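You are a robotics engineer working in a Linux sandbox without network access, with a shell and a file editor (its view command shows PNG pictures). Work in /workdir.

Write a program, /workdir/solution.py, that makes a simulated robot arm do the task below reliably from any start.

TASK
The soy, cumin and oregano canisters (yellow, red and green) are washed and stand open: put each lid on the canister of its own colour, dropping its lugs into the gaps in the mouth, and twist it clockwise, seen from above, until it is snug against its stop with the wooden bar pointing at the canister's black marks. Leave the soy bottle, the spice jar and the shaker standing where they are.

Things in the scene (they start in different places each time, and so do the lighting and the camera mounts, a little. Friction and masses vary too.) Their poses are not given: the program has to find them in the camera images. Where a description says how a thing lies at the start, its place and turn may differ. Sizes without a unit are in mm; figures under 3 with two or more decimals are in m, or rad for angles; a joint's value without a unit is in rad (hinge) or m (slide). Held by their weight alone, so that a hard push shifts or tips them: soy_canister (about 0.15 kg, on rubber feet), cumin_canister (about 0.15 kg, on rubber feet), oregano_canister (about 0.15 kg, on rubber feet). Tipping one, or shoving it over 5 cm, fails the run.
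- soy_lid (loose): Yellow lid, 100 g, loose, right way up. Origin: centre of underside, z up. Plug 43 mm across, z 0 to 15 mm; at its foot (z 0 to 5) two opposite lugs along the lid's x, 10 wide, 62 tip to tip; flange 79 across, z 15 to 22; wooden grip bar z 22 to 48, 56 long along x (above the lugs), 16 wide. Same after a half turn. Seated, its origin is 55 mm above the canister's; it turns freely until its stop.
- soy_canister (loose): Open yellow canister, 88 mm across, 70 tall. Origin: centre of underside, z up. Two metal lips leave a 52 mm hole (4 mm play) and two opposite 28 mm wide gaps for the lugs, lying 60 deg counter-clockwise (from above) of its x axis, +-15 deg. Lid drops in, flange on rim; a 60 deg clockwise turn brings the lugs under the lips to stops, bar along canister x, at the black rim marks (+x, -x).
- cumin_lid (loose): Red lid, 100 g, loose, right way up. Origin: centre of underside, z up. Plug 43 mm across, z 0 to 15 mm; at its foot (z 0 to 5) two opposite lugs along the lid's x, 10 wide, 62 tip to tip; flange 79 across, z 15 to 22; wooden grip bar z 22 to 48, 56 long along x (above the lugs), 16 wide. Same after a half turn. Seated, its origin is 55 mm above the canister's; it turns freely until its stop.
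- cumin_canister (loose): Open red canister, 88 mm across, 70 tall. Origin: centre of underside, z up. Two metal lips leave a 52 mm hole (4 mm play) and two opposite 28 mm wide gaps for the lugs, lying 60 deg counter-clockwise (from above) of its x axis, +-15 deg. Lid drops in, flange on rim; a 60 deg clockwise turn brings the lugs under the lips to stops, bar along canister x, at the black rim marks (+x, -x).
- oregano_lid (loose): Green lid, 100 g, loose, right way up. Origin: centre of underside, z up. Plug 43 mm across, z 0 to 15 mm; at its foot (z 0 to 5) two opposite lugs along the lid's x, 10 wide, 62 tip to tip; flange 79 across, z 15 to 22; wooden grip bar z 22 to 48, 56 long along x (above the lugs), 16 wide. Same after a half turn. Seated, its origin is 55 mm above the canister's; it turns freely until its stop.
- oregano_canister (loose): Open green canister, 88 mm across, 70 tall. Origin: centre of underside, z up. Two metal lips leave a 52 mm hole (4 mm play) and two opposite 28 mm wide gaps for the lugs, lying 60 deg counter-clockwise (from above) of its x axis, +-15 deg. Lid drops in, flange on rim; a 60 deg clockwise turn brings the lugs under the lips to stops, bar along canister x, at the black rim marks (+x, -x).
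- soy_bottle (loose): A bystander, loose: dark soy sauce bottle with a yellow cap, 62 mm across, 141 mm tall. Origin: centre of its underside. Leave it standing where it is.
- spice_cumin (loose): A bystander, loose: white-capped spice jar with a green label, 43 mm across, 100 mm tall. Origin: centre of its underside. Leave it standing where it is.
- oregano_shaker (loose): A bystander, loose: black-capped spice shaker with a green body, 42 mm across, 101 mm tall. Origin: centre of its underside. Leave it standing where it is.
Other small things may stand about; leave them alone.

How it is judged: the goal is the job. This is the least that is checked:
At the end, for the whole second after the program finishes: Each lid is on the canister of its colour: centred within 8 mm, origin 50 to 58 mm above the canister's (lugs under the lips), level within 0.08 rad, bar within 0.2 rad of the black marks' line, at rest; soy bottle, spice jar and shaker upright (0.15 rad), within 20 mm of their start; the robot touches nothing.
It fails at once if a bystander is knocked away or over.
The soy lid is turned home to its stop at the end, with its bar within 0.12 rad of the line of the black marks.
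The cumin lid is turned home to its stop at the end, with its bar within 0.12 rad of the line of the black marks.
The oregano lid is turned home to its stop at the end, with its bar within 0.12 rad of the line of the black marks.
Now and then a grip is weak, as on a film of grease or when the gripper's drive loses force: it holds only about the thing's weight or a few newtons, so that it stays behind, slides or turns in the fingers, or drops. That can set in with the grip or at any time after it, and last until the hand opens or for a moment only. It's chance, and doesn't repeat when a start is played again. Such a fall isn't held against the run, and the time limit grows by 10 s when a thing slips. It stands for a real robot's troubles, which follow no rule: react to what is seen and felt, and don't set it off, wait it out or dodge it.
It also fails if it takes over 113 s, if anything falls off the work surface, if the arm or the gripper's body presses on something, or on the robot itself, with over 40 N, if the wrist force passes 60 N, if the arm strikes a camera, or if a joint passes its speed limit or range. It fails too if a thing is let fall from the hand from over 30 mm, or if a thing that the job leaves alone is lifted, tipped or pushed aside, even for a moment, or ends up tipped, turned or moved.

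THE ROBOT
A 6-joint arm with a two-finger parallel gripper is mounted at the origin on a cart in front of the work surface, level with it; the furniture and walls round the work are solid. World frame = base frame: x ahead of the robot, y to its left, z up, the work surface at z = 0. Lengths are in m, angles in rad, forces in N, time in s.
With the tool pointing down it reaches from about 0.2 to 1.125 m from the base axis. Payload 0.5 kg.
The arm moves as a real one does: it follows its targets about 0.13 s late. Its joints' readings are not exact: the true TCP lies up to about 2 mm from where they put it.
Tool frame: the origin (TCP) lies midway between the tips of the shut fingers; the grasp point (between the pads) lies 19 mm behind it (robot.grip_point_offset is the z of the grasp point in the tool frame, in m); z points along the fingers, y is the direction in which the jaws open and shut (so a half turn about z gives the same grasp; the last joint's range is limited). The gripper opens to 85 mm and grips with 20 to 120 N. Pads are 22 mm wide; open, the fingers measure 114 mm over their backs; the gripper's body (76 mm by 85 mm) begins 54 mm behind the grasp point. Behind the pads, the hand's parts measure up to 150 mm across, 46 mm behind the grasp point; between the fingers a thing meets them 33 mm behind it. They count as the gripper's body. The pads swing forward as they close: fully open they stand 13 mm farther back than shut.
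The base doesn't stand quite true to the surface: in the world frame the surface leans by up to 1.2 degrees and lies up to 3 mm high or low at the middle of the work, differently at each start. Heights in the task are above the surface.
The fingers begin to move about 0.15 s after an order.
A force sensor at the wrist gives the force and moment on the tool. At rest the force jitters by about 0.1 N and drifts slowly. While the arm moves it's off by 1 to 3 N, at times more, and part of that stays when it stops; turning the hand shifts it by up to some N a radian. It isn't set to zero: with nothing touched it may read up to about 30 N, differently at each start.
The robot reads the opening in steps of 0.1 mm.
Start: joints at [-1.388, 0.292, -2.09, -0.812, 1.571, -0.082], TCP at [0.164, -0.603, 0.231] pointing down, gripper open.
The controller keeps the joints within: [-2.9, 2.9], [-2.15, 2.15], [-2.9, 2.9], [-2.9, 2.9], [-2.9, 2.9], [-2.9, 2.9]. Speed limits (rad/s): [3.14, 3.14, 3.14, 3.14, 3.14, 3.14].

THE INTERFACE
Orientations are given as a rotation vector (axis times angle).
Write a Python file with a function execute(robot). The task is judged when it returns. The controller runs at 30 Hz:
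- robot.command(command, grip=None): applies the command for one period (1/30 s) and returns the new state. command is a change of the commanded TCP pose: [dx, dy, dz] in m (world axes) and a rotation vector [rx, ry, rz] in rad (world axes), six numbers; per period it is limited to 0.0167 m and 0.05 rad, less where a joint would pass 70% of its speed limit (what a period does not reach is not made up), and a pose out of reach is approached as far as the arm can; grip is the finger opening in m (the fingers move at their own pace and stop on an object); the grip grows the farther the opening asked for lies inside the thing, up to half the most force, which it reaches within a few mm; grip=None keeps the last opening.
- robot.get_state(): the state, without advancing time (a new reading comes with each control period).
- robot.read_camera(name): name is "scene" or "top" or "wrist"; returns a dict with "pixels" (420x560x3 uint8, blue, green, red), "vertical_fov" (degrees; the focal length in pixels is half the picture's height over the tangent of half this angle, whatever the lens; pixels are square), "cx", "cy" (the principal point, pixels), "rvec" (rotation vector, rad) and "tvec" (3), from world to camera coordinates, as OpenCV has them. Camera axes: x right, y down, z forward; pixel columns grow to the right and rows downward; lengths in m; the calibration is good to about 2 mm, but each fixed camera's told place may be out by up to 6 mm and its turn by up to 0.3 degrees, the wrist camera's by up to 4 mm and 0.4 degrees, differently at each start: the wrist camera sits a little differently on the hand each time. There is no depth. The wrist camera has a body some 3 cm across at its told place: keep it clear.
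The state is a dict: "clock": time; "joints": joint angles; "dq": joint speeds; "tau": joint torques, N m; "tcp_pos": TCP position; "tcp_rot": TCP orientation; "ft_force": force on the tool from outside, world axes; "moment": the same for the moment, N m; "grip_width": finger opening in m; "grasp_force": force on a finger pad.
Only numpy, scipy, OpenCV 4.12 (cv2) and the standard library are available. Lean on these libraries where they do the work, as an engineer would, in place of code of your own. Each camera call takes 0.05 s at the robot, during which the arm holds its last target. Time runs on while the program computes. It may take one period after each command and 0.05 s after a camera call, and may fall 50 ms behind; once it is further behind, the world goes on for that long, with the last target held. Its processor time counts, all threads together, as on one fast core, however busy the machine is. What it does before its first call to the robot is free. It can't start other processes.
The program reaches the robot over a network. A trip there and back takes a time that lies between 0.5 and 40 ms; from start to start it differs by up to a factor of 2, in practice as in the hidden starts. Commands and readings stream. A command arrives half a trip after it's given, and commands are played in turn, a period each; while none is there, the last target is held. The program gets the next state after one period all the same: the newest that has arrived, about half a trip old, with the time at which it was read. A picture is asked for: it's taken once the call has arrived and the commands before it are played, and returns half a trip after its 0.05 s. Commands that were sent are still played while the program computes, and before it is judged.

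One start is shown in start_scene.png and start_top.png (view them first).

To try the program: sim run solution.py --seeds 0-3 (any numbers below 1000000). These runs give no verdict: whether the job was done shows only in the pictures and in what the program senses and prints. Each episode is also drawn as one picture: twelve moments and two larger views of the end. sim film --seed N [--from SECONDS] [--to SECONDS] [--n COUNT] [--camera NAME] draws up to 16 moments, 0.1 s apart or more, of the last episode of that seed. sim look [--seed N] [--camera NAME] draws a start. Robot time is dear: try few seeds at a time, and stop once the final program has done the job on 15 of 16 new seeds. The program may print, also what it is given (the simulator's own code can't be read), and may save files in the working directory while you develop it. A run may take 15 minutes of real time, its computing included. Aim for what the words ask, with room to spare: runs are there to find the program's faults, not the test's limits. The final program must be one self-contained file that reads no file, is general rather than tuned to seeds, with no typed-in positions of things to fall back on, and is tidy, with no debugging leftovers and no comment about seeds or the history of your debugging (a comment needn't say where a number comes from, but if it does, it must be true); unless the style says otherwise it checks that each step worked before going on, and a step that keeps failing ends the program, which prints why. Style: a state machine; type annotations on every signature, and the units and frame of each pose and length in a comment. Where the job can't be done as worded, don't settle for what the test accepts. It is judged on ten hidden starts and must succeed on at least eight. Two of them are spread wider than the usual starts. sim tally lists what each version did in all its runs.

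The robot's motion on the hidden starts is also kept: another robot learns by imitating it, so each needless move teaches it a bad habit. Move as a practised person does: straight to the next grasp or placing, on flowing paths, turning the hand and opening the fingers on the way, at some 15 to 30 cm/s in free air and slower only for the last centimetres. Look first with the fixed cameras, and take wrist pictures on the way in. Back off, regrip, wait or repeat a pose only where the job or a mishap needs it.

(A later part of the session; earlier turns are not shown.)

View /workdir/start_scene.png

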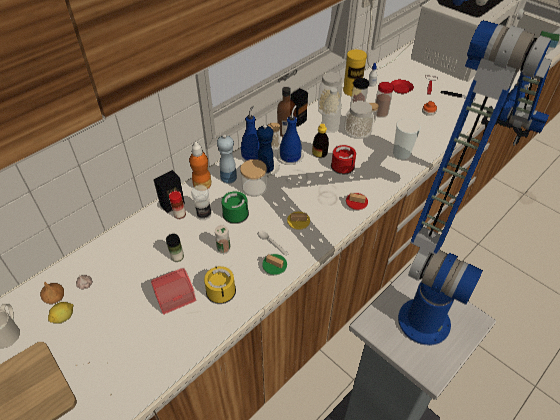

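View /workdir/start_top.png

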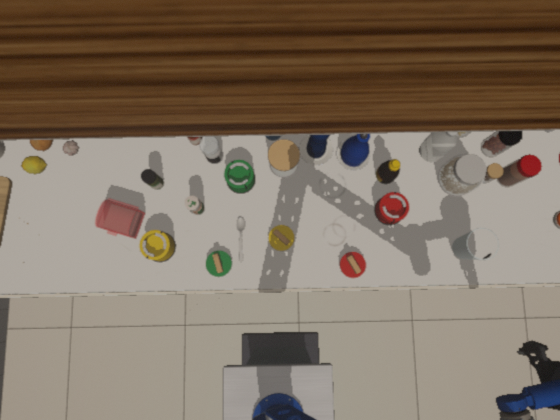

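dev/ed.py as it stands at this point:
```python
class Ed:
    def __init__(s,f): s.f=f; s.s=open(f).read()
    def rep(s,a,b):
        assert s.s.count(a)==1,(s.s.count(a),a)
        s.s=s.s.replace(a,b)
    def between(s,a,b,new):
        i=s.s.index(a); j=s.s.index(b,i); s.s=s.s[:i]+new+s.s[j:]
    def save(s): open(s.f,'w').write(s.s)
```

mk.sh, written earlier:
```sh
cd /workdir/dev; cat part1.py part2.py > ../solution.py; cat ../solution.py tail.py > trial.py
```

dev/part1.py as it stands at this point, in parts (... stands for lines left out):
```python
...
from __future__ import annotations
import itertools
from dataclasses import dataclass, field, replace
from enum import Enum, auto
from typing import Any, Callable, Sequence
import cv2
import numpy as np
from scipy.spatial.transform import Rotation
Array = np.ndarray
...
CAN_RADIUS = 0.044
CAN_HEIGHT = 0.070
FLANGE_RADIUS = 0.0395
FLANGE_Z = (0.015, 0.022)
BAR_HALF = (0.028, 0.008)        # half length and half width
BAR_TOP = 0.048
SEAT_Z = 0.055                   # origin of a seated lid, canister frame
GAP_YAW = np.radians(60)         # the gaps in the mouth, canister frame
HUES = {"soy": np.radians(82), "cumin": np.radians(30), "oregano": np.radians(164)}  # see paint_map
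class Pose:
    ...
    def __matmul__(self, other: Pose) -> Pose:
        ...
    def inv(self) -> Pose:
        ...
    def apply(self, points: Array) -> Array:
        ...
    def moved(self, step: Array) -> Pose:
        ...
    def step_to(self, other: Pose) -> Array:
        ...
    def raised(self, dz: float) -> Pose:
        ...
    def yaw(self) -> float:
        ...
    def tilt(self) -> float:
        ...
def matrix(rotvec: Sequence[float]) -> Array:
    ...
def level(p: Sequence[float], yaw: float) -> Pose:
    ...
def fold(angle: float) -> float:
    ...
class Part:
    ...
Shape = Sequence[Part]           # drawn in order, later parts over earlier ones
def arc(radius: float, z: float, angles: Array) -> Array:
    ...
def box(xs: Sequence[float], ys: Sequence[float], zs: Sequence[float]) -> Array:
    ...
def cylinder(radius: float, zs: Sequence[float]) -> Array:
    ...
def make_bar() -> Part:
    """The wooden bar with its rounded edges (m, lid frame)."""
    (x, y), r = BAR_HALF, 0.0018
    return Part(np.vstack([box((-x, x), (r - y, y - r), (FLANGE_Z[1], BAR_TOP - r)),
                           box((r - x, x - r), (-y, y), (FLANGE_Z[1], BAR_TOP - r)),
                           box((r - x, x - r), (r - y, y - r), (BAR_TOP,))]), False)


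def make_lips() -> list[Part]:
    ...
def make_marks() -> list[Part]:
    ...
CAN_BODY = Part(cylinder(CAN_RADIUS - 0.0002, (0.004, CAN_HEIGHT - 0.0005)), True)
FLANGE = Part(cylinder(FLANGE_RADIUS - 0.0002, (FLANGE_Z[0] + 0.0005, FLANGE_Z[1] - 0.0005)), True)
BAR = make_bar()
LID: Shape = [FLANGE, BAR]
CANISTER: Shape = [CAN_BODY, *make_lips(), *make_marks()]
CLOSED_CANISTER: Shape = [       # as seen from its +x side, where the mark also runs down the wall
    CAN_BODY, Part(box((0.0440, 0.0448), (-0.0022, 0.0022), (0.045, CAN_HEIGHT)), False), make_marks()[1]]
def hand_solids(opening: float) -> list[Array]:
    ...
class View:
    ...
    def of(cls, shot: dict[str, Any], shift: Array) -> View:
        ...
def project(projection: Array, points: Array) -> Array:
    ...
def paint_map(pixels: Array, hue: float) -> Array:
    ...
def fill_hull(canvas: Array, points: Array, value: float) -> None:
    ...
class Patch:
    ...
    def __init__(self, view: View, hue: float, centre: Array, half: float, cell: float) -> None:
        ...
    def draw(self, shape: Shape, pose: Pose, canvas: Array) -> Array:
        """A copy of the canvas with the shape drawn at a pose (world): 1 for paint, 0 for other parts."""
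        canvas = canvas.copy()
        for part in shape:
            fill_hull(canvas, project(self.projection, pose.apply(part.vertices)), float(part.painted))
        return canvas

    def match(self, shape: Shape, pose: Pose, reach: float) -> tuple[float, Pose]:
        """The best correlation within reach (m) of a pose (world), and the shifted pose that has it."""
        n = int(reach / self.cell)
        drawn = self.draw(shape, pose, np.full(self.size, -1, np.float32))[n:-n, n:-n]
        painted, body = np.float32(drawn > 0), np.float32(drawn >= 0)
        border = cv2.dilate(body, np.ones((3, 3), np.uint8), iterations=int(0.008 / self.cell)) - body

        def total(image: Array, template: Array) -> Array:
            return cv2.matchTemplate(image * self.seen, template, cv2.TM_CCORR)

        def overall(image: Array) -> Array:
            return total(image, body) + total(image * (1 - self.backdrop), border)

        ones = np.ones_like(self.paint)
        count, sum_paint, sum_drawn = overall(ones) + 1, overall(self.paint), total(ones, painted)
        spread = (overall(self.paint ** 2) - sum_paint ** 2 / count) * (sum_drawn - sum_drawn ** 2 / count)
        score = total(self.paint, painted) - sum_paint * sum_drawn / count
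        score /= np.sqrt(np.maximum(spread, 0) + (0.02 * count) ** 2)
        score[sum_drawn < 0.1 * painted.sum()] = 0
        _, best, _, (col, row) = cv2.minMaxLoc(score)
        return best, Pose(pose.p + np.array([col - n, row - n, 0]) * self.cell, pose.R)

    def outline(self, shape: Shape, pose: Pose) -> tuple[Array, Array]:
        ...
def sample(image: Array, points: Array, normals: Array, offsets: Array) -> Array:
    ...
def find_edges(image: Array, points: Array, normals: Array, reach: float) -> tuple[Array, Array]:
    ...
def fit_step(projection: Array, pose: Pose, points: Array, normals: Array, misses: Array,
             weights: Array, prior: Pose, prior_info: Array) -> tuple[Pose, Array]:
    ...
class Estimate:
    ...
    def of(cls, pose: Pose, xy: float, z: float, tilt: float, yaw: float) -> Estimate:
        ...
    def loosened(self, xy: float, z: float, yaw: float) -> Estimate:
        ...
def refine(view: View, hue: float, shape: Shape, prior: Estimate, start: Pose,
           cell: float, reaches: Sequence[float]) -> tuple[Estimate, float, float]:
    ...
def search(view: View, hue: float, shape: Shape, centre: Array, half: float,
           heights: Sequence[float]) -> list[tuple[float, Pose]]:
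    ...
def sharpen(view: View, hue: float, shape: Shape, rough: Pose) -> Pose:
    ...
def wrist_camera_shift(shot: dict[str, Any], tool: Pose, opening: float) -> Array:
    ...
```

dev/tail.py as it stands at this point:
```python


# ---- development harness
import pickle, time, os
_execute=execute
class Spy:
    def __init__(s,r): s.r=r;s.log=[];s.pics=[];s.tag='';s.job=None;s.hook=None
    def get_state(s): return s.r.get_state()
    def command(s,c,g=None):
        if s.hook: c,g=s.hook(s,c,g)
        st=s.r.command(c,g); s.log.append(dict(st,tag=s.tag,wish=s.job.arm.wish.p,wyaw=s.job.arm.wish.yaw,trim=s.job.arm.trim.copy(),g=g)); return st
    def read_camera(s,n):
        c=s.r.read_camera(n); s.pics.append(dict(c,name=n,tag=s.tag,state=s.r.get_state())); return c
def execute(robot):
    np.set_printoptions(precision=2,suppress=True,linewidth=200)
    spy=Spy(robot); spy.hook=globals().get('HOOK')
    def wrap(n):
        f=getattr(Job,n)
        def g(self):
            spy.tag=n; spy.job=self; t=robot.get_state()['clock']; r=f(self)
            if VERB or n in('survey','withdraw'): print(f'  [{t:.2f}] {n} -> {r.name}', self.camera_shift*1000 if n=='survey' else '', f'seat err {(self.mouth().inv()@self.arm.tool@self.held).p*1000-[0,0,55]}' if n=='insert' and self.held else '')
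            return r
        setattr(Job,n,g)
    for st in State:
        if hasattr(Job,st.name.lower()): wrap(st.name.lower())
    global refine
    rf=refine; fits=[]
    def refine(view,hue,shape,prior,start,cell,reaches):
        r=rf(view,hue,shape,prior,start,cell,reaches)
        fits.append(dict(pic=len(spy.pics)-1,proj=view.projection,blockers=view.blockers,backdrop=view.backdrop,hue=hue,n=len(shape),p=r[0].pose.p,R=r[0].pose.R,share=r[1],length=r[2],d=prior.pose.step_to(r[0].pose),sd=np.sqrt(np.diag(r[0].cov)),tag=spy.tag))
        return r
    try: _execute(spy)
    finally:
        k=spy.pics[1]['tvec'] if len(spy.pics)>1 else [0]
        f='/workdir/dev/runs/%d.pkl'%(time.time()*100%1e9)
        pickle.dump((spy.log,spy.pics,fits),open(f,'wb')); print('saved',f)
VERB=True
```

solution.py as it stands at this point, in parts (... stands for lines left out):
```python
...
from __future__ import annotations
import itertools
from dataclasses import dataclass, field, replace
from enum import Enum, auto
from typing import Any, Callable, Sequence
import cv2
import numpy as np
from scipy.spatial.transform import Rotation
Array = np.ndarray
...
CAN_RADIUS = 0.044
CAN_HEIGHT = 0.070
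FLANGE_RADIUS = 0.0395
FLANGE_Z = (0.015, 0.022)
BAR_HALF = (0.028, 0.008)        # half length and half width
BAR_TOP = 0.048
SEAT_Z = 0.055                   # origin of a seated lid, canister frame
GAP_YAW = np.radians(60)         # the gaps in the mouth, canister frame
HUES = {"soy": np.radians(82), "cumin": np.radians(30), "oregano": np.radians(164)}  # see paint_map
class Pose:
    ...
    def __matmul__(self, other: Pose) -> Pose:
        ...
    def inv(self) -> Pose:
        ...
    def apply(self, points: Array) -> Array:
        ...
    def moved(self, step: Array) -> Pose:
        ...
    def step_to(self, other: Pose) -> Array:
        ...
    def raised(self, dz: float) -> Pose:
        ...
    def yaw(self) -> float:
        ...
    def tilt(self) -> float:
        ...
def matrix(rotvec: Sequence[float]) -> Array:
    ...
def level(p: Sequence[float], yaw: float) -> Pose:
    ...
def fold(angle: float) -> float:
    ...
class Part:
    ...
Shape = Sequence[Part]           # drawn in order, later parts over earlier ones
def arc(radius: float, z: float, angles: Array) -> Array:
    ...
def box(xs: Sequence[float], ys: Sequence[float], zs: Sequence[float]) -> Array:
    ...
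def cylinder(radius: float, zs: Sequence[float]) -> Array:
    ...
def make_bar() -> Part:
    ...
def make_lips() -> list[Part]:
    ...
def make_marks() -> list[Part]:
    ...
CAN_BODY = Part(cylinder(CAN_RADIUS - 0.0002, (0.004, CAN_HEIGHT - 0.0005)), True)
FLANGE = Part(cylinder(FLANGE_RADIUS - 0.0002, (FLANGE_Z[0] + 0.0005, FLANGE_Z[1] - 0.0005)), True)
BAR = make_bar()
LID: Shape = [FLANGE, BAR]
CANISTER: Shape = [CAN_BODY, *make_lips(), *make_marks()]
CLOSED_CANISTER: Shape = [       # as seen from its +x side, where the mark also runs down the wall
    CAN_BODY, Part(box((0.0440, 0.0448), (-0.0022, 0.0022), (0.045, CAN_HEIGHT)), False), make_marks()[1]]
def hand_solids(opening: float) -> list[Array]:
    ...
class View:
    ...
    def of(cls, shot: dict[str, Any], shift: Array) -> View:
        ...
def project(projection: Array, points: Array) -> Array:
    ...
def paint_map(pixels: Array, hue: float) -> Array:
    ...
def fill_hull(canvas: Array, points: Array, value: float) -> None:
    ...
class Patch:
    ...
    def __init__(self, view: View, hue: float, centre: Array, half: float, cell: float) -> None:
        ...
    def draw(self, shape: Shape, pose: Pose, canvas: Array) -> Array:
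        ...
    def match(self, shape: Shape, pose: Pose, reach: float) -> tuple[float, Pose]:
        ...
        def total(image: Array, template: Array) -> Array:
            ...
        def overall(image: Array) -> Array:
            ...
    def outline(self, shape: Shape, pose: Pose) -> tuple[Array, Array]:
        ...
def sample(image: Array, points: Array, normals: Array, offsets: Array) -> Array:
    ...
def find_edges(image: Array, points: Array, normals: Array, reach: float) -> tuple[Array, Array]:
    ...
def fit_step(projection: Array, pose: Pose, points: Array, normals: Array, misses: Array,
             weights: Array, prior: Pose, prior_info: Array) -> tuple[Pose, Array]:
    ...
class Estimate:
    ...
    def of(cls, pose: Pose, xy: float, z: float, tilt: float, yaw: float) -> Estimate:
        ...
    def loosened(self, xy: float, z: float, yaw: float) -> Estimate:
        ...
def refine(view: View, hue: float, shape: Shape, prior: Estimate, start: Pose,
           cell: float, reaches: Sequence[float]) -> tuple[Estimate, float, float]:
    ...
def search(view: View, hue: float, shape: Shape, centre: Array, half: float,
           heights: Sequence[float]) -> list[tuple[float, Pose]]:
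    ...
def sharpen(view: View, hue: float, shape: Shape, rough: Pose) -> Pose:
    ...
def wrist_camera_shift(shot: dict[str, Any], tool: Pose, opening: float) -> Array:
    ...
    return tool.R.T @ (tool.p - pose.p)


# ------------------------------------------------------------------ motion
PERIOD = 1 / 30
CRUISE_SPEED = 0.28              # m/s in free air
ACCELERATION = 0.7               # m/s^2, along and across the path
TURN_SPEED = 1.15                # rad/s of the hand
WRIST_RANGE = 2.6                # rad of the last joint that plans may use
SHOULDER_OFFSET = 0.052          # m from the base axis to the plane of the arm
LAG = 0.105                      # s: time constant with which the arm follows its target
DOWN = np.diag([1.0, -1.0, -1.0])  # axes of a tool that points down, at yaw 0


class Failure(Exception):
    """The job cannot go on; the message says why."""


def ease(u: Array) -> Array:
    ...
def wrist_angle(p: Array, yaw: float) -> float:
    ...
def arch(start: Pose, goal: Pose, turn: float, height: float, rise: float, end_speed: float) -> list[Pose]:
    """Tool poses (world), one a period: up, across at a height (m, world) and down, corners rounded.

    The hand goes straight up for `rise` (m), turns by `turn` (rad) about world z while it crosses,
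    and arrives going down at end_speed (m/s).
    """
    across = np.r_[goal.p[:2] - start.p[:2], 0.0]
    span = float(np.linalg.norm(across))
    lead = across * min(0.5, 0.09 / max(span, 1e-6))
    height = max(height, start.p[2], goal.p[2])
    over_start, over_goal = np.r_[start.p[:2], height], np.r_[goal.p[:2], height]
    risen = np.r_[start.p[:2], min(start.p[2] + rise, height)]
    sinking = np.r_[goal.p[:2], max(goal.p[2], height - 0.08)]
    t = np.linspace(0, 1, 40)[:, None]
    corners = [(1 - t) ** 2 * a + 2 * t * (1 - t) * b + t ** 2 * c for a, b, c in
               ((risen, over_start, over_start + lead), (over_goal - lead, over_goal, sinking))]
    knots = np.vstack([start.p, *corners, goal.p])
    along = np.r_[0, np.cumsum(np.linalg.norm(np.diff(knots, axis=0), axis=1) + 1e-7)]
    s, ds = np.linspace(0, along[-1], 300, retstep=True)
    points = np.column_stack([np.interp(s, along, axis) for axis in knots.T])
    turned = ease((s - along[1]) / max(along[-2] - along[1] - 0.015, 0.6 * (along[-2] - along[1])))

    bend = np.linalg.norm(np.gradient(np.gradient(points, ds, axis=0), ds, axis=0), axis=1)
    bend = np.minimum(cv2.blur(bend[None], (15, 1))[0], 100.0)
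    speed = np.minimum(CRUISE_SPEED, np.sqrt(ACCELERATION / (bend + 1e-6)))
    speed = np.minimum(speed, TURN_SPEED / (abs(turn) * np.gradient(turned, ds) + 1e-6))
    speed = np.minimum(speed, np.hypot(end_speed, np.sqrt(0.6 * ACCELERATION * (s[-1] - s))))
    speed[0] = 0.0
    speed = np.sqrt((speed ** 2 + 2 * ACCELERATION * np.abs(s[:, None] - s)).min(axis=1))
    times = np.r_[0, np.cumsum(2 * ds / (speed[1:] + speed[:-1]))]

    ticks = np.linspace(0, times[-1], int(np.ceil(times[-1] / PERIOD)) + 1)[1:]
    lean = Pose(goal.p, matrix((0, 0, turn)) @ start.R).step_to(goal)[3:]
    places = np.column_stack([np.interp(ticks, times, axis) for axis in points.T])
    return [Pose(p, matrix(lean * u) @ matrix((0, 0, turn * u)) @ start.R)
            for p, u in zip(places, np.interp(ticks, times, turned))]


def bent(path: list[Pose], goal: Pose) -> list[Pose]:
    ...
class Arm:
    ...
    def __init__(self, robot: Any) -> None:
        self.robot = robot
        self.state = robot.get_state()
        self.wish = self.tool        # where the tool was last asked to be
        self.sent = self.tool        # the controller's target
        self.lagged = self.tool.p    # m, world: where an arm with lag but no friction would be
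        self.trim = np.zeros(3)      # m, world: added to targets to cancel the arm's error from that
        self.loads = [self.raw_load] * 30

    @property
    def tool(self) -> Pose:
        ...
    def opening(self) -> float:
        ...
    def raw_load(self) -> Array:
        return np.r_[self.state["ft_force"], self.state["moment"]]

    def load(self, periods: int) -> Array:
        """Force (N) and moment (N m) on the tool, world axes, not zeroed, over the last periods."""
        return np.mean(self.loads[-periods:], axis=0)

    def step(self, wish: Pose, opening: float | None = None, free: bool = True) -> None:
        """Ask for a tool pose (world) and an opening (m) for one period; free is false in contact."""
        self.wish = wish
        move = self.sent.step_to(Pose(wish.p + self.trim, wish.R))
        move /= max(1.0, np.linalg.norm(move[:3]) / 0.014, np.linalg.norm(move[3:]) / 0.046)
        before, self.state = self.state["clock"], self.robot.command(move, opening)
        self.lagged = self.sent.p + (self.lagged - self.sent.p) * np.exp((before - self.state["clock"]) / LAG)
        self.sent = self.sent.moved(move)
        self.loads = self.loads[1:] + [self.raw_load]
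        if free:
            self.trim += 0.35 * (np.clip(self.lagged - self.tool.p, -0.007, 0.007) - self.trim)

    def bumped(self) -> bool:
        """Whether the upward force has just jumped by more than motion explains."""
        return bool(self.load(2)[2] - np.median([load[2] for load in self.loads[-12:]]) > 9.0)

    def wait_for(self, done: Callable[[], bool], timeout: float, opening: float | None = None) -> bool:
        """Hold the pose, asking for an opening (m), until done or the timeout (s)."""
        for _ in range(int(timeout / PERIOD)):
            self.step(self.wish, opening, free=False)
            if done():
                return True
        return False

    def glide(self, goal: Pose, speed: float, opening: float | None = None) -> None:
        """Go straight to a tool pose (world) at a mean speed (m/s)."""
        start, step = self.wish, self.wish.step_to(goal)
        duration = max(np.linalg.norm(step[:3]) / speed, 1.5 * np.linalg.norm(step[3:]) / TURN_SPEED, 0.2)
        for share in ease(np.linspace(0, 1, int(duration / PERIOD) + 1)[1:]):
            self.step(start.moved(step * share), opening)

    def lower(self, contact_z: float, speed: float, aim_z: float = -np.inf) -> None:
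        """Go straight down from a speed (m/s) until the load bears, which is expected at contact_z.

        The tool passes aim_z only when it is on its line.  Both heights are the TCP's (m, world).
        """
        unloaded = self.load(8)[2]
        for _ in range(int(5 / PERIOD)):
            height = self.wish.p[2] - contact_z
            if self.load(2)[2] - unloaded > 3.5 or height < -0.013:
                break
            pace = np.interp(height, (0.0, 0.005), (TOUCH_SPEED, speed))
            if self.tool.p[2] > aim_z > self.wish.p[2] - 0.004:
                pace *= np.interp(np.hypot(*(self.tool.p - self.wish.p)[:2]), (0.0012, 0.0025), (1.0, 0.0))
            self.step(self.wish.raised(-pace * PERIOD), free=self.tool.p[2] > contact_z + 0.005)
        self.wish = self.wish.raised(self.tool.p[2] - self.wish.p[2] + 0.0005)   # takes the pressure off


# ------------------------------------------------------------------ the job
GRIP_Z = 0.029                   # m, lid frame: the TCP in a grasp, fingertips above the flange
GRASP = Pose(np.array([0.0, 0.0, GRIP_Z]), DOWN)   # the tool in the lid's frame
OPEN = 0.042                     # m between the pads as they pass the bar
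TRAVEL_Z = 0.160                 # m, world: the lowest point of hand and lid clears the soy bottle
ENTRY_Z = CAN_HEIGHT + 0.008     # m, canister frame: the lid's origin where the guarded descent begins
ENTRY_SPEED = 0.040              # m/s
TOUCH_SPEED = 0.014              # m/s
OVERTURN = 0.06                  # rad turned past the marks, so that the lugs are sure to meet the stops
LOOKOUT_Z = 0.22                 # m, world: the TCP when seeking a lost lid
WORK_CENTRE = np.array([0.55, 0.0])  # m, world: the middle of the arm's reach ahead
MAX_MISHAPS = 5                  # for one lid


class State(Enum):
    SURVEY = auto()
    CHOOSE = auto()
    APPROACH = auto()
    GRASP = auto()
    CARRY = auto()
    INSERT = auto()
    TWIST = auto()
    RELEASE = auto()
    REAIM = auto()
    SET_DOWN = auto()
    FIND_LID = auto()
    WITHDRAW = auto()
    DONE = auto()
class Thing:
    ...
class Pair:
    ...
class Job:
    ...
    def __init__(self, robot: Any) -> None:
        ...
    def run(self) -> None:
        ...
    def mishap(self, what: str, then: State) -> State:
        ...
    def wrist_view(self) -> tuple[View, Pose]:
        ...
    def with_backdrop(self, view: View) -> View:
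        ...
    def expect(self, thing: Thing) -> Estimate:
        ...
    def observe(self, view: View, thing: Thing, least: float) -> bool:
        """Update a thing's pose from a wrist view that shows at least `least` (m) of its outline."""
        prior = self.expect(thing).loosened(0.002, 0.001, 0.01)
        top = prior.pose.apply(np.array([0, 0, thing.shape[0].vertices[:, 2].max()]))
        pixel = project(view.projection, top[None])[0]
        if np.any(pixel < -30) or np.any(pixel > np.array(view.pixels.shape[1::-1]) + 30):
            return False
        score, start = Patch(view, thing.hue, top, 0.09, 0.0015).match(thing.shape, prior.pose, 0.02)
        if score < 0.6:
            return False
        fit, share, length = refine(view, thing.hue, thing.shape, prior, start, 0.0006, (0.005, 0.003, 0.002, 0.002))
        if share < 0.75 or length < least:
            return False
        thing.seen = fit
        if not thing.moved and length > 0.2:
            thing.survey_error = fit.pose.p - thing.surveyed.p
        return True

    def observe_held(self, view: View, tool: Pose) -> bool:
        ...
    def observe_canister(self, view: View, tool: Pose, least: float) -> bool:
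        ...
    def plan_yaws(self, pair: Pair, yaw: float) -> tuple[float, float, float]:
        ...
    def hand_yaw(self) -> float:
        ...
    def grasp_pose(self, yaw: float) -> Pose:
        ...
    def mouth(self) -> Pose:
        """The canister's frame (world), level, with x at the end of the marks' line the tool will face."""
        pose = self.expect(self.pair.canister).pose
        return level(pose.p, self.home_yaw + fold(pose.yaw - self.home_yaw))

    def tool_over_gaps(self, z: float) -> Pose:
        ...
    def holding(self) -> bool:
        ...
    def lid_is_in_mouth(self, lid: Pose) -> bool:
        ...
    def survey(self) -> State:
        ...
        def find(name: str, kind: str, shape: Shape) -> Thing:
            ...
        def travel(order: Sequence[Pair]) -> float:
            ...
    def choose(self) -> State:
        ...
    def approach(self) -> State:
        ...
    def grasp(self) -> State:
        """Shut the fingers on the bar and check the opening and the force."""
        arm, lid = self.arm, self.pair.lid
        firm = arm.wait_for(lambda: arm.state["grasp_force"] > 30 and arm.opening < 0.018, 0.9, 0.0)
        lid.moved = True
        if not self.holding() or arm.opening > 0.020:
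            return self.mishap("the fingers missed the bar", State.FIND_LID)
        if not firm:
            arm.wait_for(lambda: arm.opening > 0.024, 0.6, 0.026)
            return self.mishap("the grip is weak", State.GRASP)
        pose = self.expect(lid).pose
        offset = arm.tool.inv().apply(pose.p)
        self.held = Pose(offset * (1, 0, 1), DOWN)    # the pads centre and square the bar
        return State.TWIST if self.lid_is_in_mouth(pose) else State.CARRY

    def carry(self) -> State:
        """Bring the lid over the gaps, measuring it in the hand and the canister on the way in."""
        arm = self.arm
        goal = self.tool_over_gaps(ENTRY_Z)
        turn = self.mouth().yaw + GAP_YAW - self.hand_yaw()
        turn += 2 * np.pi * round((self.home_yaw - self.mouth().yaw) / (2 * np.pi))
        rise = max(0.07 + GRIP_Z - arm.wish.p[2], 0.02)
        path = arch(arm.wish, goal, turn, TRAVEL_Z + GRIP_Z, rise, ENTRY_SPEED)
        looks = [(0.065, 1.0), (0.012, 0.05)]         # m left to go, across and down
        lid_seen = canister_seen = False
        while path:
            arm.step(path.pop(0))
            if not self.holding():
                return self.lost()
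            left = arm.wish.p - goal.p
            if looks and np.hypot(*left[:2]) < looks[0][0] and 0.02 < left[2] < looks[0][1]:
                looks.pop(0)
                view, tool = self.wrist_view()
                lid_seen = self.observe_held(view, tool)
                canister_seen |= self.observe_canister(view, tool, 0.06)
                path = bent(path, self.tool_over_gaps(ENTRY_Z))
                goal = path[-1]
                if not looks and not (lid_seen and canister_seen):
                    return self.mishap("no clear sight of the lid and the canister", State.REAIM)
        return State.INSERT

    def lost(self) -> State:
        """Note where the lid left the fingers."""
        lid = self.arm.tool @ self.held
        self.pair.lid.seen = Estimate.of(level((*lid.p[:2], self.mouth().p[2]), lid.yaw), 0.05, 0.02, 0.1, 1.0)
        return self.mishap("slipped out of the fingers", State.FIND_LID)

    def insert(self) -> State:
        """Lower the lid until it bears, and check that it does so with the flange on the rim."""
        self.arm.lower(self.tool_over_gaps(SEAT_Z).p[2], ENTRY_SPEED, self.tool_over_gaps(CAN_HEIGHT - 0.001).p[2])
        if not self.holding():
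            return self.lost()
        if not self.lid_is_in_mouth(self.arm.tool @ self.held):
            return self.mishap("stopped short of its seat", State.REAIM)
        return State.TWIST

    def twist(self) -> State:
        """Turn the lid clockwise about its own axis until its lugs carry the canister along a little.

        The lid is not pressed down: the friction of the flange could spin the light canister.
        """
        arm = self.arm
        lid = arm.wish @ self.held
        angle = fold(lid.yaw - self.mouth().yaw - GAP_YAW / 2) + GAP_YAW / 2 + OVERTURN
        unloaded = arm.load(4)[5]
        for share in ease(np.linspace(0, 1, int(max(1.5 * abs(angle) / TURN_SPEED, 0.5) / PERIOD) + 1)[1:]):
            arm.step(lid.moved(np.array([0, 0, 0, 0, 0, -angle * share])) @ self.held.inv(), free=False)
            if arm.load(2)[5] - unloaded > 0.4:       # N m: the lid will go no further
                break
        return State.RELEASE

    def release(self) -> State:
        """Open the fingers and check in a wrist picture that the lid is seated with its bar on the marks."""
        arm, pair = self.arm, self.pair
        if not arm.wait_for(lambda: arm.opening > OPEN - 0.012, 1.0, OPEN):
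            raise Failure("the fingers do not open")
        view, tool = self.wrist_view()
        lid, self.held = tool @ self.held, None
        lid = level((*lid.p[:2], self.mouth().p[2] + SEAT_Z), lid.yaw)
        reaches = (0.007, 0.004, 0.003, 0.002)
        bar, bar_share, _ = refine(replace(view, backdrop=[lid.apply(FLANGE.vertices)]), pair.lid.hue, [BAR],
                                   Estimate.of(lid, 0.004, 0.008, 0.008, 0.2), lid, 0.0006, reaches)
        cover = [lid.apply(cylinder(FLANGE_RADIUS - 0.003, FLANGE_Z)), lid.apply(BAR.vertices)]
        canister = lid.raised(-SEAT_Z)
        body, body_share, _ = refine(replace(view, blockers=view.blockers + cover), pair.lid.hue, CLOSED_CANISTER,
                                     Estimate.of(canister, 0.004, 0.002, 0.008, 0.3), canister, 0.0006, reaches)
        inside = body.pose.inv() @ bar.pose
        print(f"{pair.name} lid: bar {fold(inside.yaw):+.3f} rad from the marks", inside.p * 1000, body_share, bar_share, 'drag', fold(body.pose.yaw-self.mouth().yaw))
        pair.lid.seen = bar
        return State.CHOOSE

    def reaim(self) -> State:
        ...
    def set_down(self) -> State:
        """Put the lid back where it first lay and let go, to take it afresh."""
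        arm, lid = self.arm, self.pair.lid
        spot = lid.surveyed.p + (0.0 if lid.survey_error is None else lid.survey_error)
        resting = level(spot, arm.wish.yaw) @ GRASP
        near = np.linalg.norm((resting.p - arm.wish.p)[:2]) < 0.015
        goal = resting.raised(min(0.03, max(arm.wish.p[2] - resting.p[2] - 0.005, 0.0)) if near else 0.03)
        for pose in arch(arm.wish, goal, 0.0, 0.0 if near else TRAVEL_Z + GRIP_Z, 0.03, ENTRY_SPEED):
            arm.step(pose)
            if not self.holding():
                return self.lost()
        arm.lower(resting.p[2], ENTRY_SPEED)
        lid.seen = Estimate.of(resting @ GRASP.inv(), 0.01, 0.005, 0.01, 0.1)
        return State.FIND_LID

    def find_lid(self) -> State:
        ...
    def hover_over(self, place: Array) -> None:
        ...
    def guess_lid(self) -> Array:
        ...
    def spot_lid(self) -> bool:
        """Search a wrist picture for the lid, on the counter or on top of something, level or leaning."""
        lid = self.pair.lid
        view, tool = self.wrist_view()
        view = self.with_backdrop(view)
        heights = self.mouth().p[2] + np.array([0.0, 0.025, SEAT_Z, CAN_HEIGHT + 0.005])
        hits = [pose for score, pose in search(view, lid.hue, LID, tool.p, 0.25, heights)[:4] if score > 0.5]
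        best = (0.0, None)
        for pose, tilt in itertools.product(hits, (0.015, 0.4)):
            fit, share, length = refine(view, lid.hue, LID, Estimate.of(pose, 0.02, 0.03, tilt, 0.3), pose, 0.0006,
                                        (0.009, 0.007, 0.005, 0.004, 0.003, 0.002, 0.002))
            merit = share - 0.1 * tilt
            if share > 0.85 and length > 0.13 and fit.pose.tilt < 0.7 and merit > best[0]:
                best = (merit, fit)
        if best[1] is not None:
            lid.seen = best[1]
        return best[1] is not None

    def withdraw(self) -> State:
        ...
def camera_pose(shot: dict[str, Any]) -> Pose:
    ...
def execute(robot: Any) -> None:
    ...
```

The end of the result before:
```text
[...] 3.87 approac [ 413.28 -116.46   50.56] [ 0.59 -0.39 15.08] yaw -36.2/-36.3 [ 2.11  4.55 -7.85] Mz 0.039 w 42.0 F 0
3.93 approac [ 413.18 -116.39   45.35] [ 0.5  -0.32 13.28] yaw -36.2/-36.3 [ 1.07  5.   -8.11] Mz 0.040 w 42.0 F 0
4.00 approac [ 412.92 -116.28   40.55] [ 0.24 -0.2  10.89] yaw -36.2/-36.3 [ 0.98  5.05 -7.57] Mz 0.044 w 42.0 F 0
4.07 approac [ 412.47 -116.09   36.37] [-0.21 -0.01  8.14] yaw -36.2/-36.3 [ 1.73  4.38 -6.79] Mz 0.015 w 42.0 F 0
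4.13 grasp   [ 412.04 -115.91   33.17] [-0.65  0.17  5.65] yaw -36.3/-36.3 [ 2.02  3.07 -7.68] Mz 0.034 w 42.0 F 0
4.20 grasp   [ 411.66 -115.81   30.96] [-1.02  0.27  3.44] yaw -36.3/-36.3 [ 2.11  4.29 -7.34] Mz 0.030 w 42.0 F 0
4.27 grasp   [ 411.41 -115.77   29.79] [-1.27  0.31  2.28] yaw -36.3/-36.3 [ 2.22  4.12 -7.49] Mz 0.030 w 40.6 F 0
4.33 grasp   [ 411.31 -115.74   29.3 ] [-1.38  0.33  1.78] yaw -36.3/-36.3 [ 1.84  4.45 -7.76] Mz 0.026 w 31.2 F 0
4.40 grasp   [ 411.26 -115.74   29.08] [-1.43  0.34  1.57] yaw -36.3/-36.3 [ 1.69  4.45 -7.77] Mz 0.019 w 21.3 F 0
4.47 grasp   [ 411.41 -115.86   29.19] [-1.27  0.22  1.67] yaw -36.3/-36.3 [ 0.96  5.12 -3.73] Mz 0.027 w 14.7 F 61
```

```bash
cd /workdir/dev; python3 - <<'E'
from ed import Ed
e=Ed('part1.py')
e.rep('''reach: float) -> tuple[float, Pose]:
        """The best correlation within reach (m) of a pose (world), and the shifted pose that has it."""
''','''reach: float, in_sight: float = 0.55) -> tuple[float, Pose]:
        """The best correlation within reach (m) of a pose (world), and the shifted pose that has it.

        At least the share in_sight of the shape's paint must be in sight.
        """
''')
e.rep("sum_drawn < 0.1 * painted","sum_drawn < in_sight * painted")
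e.rep("BAR_HALF, 0.0018","BAR_HALF, 0.0012")
e.save()
e=Ed('part2.py')
e.rep("LAG = 0.105                      # s: time constant with which the arm follows its target\n","START_TARGET = np.array([0.164, -0.603, 0.231])  # m, world: the TCP's first target, which the arm sags below\n")
e.rep("height - 0.08)]","height - 0.07)]")
e.between("        self.sent = self.tool ","        self.loads = [",'''        if np.linalg.norm(self.tool.p - START_TARGET) < 0.003:
            self.wish = Pose(START_TARGET, self.tool.R)
        self.sent = self.wish        # the controller's target
''')
e.between("    def step(self","    def bumped",'''    def step(self, wish: Pose, opening: float | None = None) -> None:
        """Ask for a tool pose (world) and an opening (m) for one period."""
        self.wish = wish
        move = self.sent.step_to(wish)
        move /= max(1.0, np.linalg.norm(move[:3]) / 0.014, np.linalg.norm(move[3:]) / 0.046)
        self.sent = self.sent.moved(move)
        self.state = self.robot.command(move, opening)
        self.loads = self.loads[1:] + [self.raw_load]

''')
e.rep("self.step(self.wish, opening, free=False)","self.step(self.wish, opening)")
e.between("    def lower(","# ------------------------------------------------------------------ the job",'''    def lower(self, contact_z: float, gate_z: float = -np.inf) -> None:
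        """Go straight down until the load bears, which is expected at contact_z.

        Friction in the joints leaves the tool a few mm off its line after a fast move, so it slows
        down before gate_z until that has died away.  Both heights are the TCP's (m, world).
        """
        self.unloaded = self.load(8)
        for tick in range(int(6 / PERIOD)):
            height = self.wish.p[2] - contact_z
            if self.pressure() > 3.0 or height < -0.013:
                break
            pace = np.interp(height, (0.0, 0.005), (TOUCH_SPEED, ENTRY_SPEED))
            if self.tool.p[2] > gate_z and tick < 1.5 / PERIOD:
                off_line = np.hypot(*(self.tool.p - self.wish.p)[:2])
                room = np.clip((self.wish.p[2] - gate_z) / 0.004, 0.0, 1.0)
                pace *= max(room, np.interp(off_line, (0.0012, 0.0024), (1.0, 0.0)))
            self.step(self.wish.raised(-pace * PERIOD))
        self.wish = self.wish.raised(self.tool.p[2] - self.wish.p[2])

    def pressure(self) -> float:
        """The upward force (N) on the tool since it last hung free."""
        return float(self.load(2)[2] - self.unloaded[2])


''')
e.rep("        self.loads = [self.raw_load] * 30\n","        self.loads = [self.raw_load] * 30\n        self.unloaded = self.raw_load\n")
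e.rep("TURN_SPEED = 1.15 ","ENTRY_SPEED = 0.040              # m/s in the last centimetres\nTOUCH_SPEED = 0.014              # m/s at contact\nTURN_SPEED = 1.15 ")
e.rep("ENTRY_SPEED = 0.040              # m/s\nTOUCH_SPEED = 0.014              # m/s\n","")
e.rep("match(thing.shape, prior.pose, 0.02)","match(thing.shape, prior.pose, 0.02, 0.1)")
e.rep('''        return level(pose.p, self.home_yaw + fold(pose.yaw - self.home_yaw))
''','''        rim = pose.apply(np.array([0.0, 0.0, CAN_HEIGHT]))
        return level(rim, self.home_yaw + fold(pose.yaw - self.home_yaw)).raised(-CAN_HEIGHT)
''')
e.rep('''"""The canister's frame (world), level, with x at the end of the marks' line the tool will face."""''','''"""The canister's frame (world), levelled about its rim, with x at the mark that the tool will face."""''')
e.between("        pose = self.expect(lid).pose\n        offset","    def lost(",'''        pose = self.expect(lid).pose
        offset = arm.tool.inv().apply(pose.p)
        self.held = Pose(offset * (1, 0, 1), DOWN)    # the pads centre and square the bar
        if self.lid_is_in_mouth(pose):
            return State.TWIST
        return State.REAIM if np.linalg.norm((pose.p - self.mouth().p)[:2]) < 0.09 else State.CARRY

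    def lift_path(self, goal: Pose, end_speed: float) -> list[Pose]:
        """Tool poses (world) that take the lid up and over to a goal, turning it to suit the gaps."""
        turn = self.home_yaw + fold(goal.yaw - GAP_YAW - self.home_yaw) + GAP_YAW - self.hand_yaw()
        rise = max(0.07 + GRIP_Z - self.arm.wish.p[2], 0.025)
        return arch(self.arm.wish, goal, turn, TRAVEL_Z + GRIP_Z, rise, end_speed)

    def carry(self) -> State:
        """Bring the lid over the gaps, measuring it in the hand and the canister on the way in."""
        arm = self.arm
        goal = self.tool_over_gaps(ENTRY_Z)
        path = self.lift_path(goal, ENTRY_SPEED)
        look_distances = [0.095, 0.012]               # m left to go across
        lid_seen = False
        while path:
            arm.step(path.pop(0))
            if not self.holding():
                return self.lost()
            across = np.hypot(*(arm.tool.p - goal.p)[:2])
            if look_distances and (across < look_distances[0] or len(path) < 10):
                look_distances.pop(0)
                view, tool = self.wrist_view()
                lid_seen = self.observe_held(view, tool)
                self.observe_canister(view, tool, 0.06)
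                goal = self.tool_over_gaps(ENTRY_Z)
                path = bent(path, goal)
            if not look_distances and not (lid_seen and self.pair.canister.seen):
                return self.mishap("no clear sight of the lid and the canister", State.REAIM)
            if not look_distances and arm.bumped():
                return self.mishap("met something on the way down", State.REAIM)
        return State.INSERT

''')
e.rep("self.arm.lower(self.tool_over_gaps(SEAT_Z).p[2], ENTRY_SPEED, self.tool_over_gaps(CAN_HEIGHT - 0.001).p[2])","self.arm.lower(self.tool_over_gaps(SEAT_Z).p[2], self.tool_over_gaps(CAN_HEIGHT + 0.001).p[2])")
e.rep("arm.lower(resting.p[2], ENTRY_SPEED)","arm.lower(resting.p[2])")
e.between("        lid = arm.wish @ self.held\n","        return State.RELEASE",'''        lid = arm.wish @ self.held
        angle = fold(lid.yaw - self.mouth().yaw - GAP_YAW / 2) + GAP_YAW / 2 + OVERTURN
        lift = 0.0                                    # m by which the target is raised to ease the pressure
        for share in ease(np.linspace(0, 1, int(max(1.5 * abs(angle) / TURN_SPEED, 0.5) / PERIOD) + 1)[1:]):
            if share < 0.3 and arm.pressure() > 1.2:
                lift = min(lift + 0.0004, 0.0028)
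            step = np.array([0, 0, lift * min(1.0, 5 * (1 - share)), 0, 0, -angle * share])
            arm.step(lid.moved(step) @ self.held.inv())
            if arm.load(2)[5] - arm.unloaded[5] > 0.4:   # N m: the lid will go no further
                break
''')
e.rep('''        firm = arm.wait_for''','''        arm.unloaded = arm.load(4)
        firm = arm.wait_for''')
e.between("        pair.lid.seen = bar\n","        view, tool = self.wrist_view()\n        if not self.observe_held",'''        if min(bar_share, body_share) < 0.75:
            return self.mishap("cannot be made out on its canister", State.FIND_LID)
        pair.lid.seen, pair.canister.seen, pair.canister.moved = bar, body, True
        if not self.lid_is_in_mouth(bar.pose):
            return self.mishap("is not seated", State.FIND_LID)
        if fold(inside.yaw) > HOME_TOLERANCE:
            return self.mishap(f"is {fold(inside.yaw):.2f} rad short of its stop", State.GRASP)
        if fold(inside.yaw) < -0.1:
            return self.mishap("went past the marks without meeting its stop", State.FIND_LID)
        return State.CHOOSE

    def reaim(self) -> State:
        """Back off to where the wrist camera sees both the held lid and the whole canister."""
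        for pose in self.lift_path(self.tool_over_gaps(TRAVEL_Z) @ level((-0.075, 0, 0), 0.0), 0.01):
            self.arm.step(pose)
            if not self.holding():
                return self.lost()
''')
e.rep("LOOKOUT_Z =","HOME_TOLERANCE = 0.04            # rad from bar to marks that still counts as against the stop\nLOOKOUT_Z =")
e.rep("heights)[:4] if","heights)[:5] if")
e.save()
E
sed -i 's/trim=s.job.arm.trim.copy(),//' tail.py; sh mk.sh; cd ..; sim run dev/trial.py --seeds 2-5
```

```text
seed 2: ran (29.32 s, 1.06 s of it while the program computed)
  peaks (forces smoothed over 0.04 s; joint_speed as a share of its limit): {'wrist_N': 14.64, 'joint_speed': 0.42}
  printed:
      [0.00] survey -> CHOOSE [ 2.62 -1.27 -1.01] 
      [0.98] choose -> APPROACH  
      [0.98] approach -> GRASP  
      [4.37] grasp -> CARRY  
      [4.73] carry -> INSERT  
      [7.01] insert -> TWIST  seat err [0.34 0.05 2.18]
      [7.74] twist -> RELEASE  
    cumin lid: bar -0.013 rad from the marks [ 1.05 -0.44 56.79] 0.9830508474576272 1.0 drag -0.04320567991806623
      [9.18] release -> CHOOSE  
      [9.50] choose -> APPROACH  
      [9.50] approach -> GRASP  
      [11.68] grasp -> CARRY  
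      [12.05] carry -> INSERT  
      [14.36] insert -> TWIST  seat err [0.08 0.11 1.8 ]
      [15.12] twist -> RELEASE  
    soy lid: bar -0.010 rad from the marks [-1.44 -0.47 55.65] 0.9831932773109243 1.0 drag -0.047100652219017825
      [16.56] release -> CHOOSE  
      [16.88] choose -> APPROACH  
      [16.88] approach -> GRASP  
      [19.63] grasp -> CARRY  
    oregano lid: slipped out of the fingers
      [20.00] carry -> FIND_LID  
      [20.47] find_lid -> APPROACH  
      [21.33] approach -> GRASP  
      [22.46] grasp -> CARRY  
      [22.82] carry -> INSERT  
      [24.93] insert -> TWIST  seat err [ 0.23 -0.75  2.07]
      [25.70] twist -> RELEASE  
    oregano lid: bar +0.001 rad from the marks [ 1.61 -0.67 58.37] 0.9830508474576272 1.0 drag -0.06293754082549441
      [27.13] release -> CHOOSE  
      [27.45] choose -> WITHDRAW  
      [27.45] withdraw -> DONE  
    all three lids are home
    saved /workdir/dev/runs/922077638.pkl
seed 3: ran (27.23 s, 0.72 s of it while the program computed)
  peaks (forces smoothed over 0.04 s; joint_speed as a share of its limit): {'wrist_N': 14.19, 'joint_speed': 0.43}
  printed:
      [0.00] survey -> CHOOSE [-0.55 -0.78  1.07] 
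      [0.83] choose -> APPROACH  
      [0.83] approach -> GRASP  
      [4.92] grasp -> CARRY  
      [5.28] carry -> INSERT  
      [7.39] insert -> TWIST  seat err [-0.05 -0.2   1.75]
      [8.09] twist -> RELEASE  
    cumin lid: bar -0.018 rad from the marks [-0.57 -0.23 58.42] 0.9915254237288136 1.0 drag -0.04033307099899308
      [9.53] release -> CHOOSE  
      [9.84] choose -> APPROACH  
      [9.84] approach -> GRASP  
      [12.00] grasp -> CARRY  
      [12.37] carry -> INSERT  
      [14.50] insert -> TWIST  seat err [ 0.33 -0.43  1.84]
      [15.30] twist -> RELEASE  
    oregano lid: bar +0.004 rad from the marks [ 0.72 -0.93 60.09] 0.9831932773109243 1.0 drag -0.053536510454748054
      [16.73] release -> CHOOSE  
      [17.06] choose -> APPROACH  
      [17.06] approach -> GRASP  
      [19.71] grasp -> CARRY  
      [20.07] carry -> INSERT  
      [22.75] insert -> TWIST  seat err [ 0.66 -0.29  1.83]
      [23.62] twist -> RELEASE  
    soy lid: bar -0.002 rad from the marks [-0.04 -0.83 57.32] 0.9913793103448276 1.0 drag -0.04341411637676362
      [25.05] release -> CHOOSE  
      [25.37] choose -> WITHDRAW  
      [25.37] withdraw -> DONE  
    all three lids are home
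    saved /workdir/dev/runs/922074958.pkl
seed 4: ran (31.32 s, 1.43 s of it while the program computed)
  peaks (forces smoothed over 0.04 s; joint_speed as a share of its limit): {'wrist_N': 10.46, 'joint_speed': 0.41}
  printed:
      [0.00] survey -> CHOOSE [-1.27 -0.69 -3.67] 
      [1.38] choose -> APPROACH  
      [1.38] approach -> GRASP  
      [5.07] grasp -> CARRY  
    oregano lid: slipped out of the fingers
      [5.43] carry -> FIND_LID  
      [5.90] find_lid -> APPROACH  
      [6.75] approach -> GRASP  
      [7.87] grasp -> CARRY  
      [8.23] carry -> INSERT  
      [10.97] insert -> TWIST  seat err [0.4  0.13 1.79]
      [11.74] twist -> RELEASE  
    oregano lid: bar -0.011 rad from the marks [ 0.94  0.1  57.1 ] 0.991304347826087 1.0 drag -0.042975119879003154
      [13.18] release -> CHOOSE  
      [13.49] choose -> APPROACH  
      [13.49] approach -> GRASP  
      [16.04] grasp -> CARRY  
      [16.41] carry -> INSERT  
      [19.05] insert -> TWIST  seat err [ 0.08 -0.21  1.26]
      [19.78] twist -> RELEASE  
    soy lid: bar +0.030 rad from the marks [ 0.05 -1.26 53.54] 0.9826086956521739 1.0 drag -0.07841410635993973
      [21.22] release -> CHOOSE  
      [21.54] choose -> APPROACH  
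      [21.54] approach -> GRASP  
      [23.69] grasp -> CARRY  
      [24.06] carry -> INSERT  
      [26.93] insert -> TWIST  seat err [ 0.1  -0.22  1.14]
      [27.70] twist -> RELEASE  
    cumin lid: bar +0.004 rad from the marks [ 0.53 -0.57 54.27] 0.9736842105263158 1.0 drag -0.05894578134570394
      [29.13] release -> CHOOSE  
      [29.45] choose -> WITHDRAW  
      [29.45] withdraw -> DONE  
    all three lids are home
    saved /workdir/dev/runs/922077209.pkl
seed 5: ran (28.22 s, 0.76 s of it while the program computed)
  peaks (forces smoothed over 0.04 s; joint_speed as a share of its limit): {'wrist_N': 15.05, 'joint_speed': 0.4}
  printed:
      [0.00] survey -> CHOOSE [-3.15 -1.7  -2.22] 
      [0.87] choose -> APPROACH  
      [0.87] approach -> GRASP  
      [4.25] grasp -> CARRY  
      [4.62] carry -> INSERT  
      [7.86] insert -> TWIST  seat err [0.5  0.09 1.81]
      [8.59] twist -> RELEASE  
    cumin lid: bar -0.017 rad from the marks [ 0.4  -0.54 56.84] 0.991304347826087 1.0 drag -0.03541804161737905
      [10.03] release -> CHOOSE  
      [10.35] choose -> APPROACH  
      [10.35] approach -> GRASP  
      [12.83] grasp -> CARRY  
      [13.20] carry -> INSERT  
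      [15.64] insert -> TWIST  seat err [ 0.01 -0.35  0.48]
      [16.41] twist -> RELEASE  
    oregano lid: bar -0.005 rad from the marks [ 1.34 -0.46 57.81] 0.990909090909091 1.0 drag -0.05330871903646517
      [17.84] release -> CHOOSE  
      [18.17] choose -> APPROACH  
      [18.17] approach -> GRASP  
      [20.48] grasp -> CARRY  
      [20.85] carry -> INSERT  
      [23.82] insert -> TWIST  seat err [0.3  0.02 0.72]
      [24.59] twist -> RELEASE  
    soy lid: bar -0.009 rad from the marks [-0.53 -0.73 55.14] 1.0 1.0 drag -0.042901351684429434
      [26.02] release -> CHOOSE  
      [26.35] choose -> WITHDRAW  
      [26.35] withdraw -> DONE  
    all three lids are home
    saved /workdir/dev/runs/922075256.pkl
seed 2 drawn, picture: /workdir/pics/film_18_2.png
seed 3 drawn, picture: /workdir/pics/film_18_3.png
seed 4 drawn, picture: /workdir/pics/film_18_4.png
seed 5 drawn, picture: /workdir/pics/film_18_5.png
4 run
```

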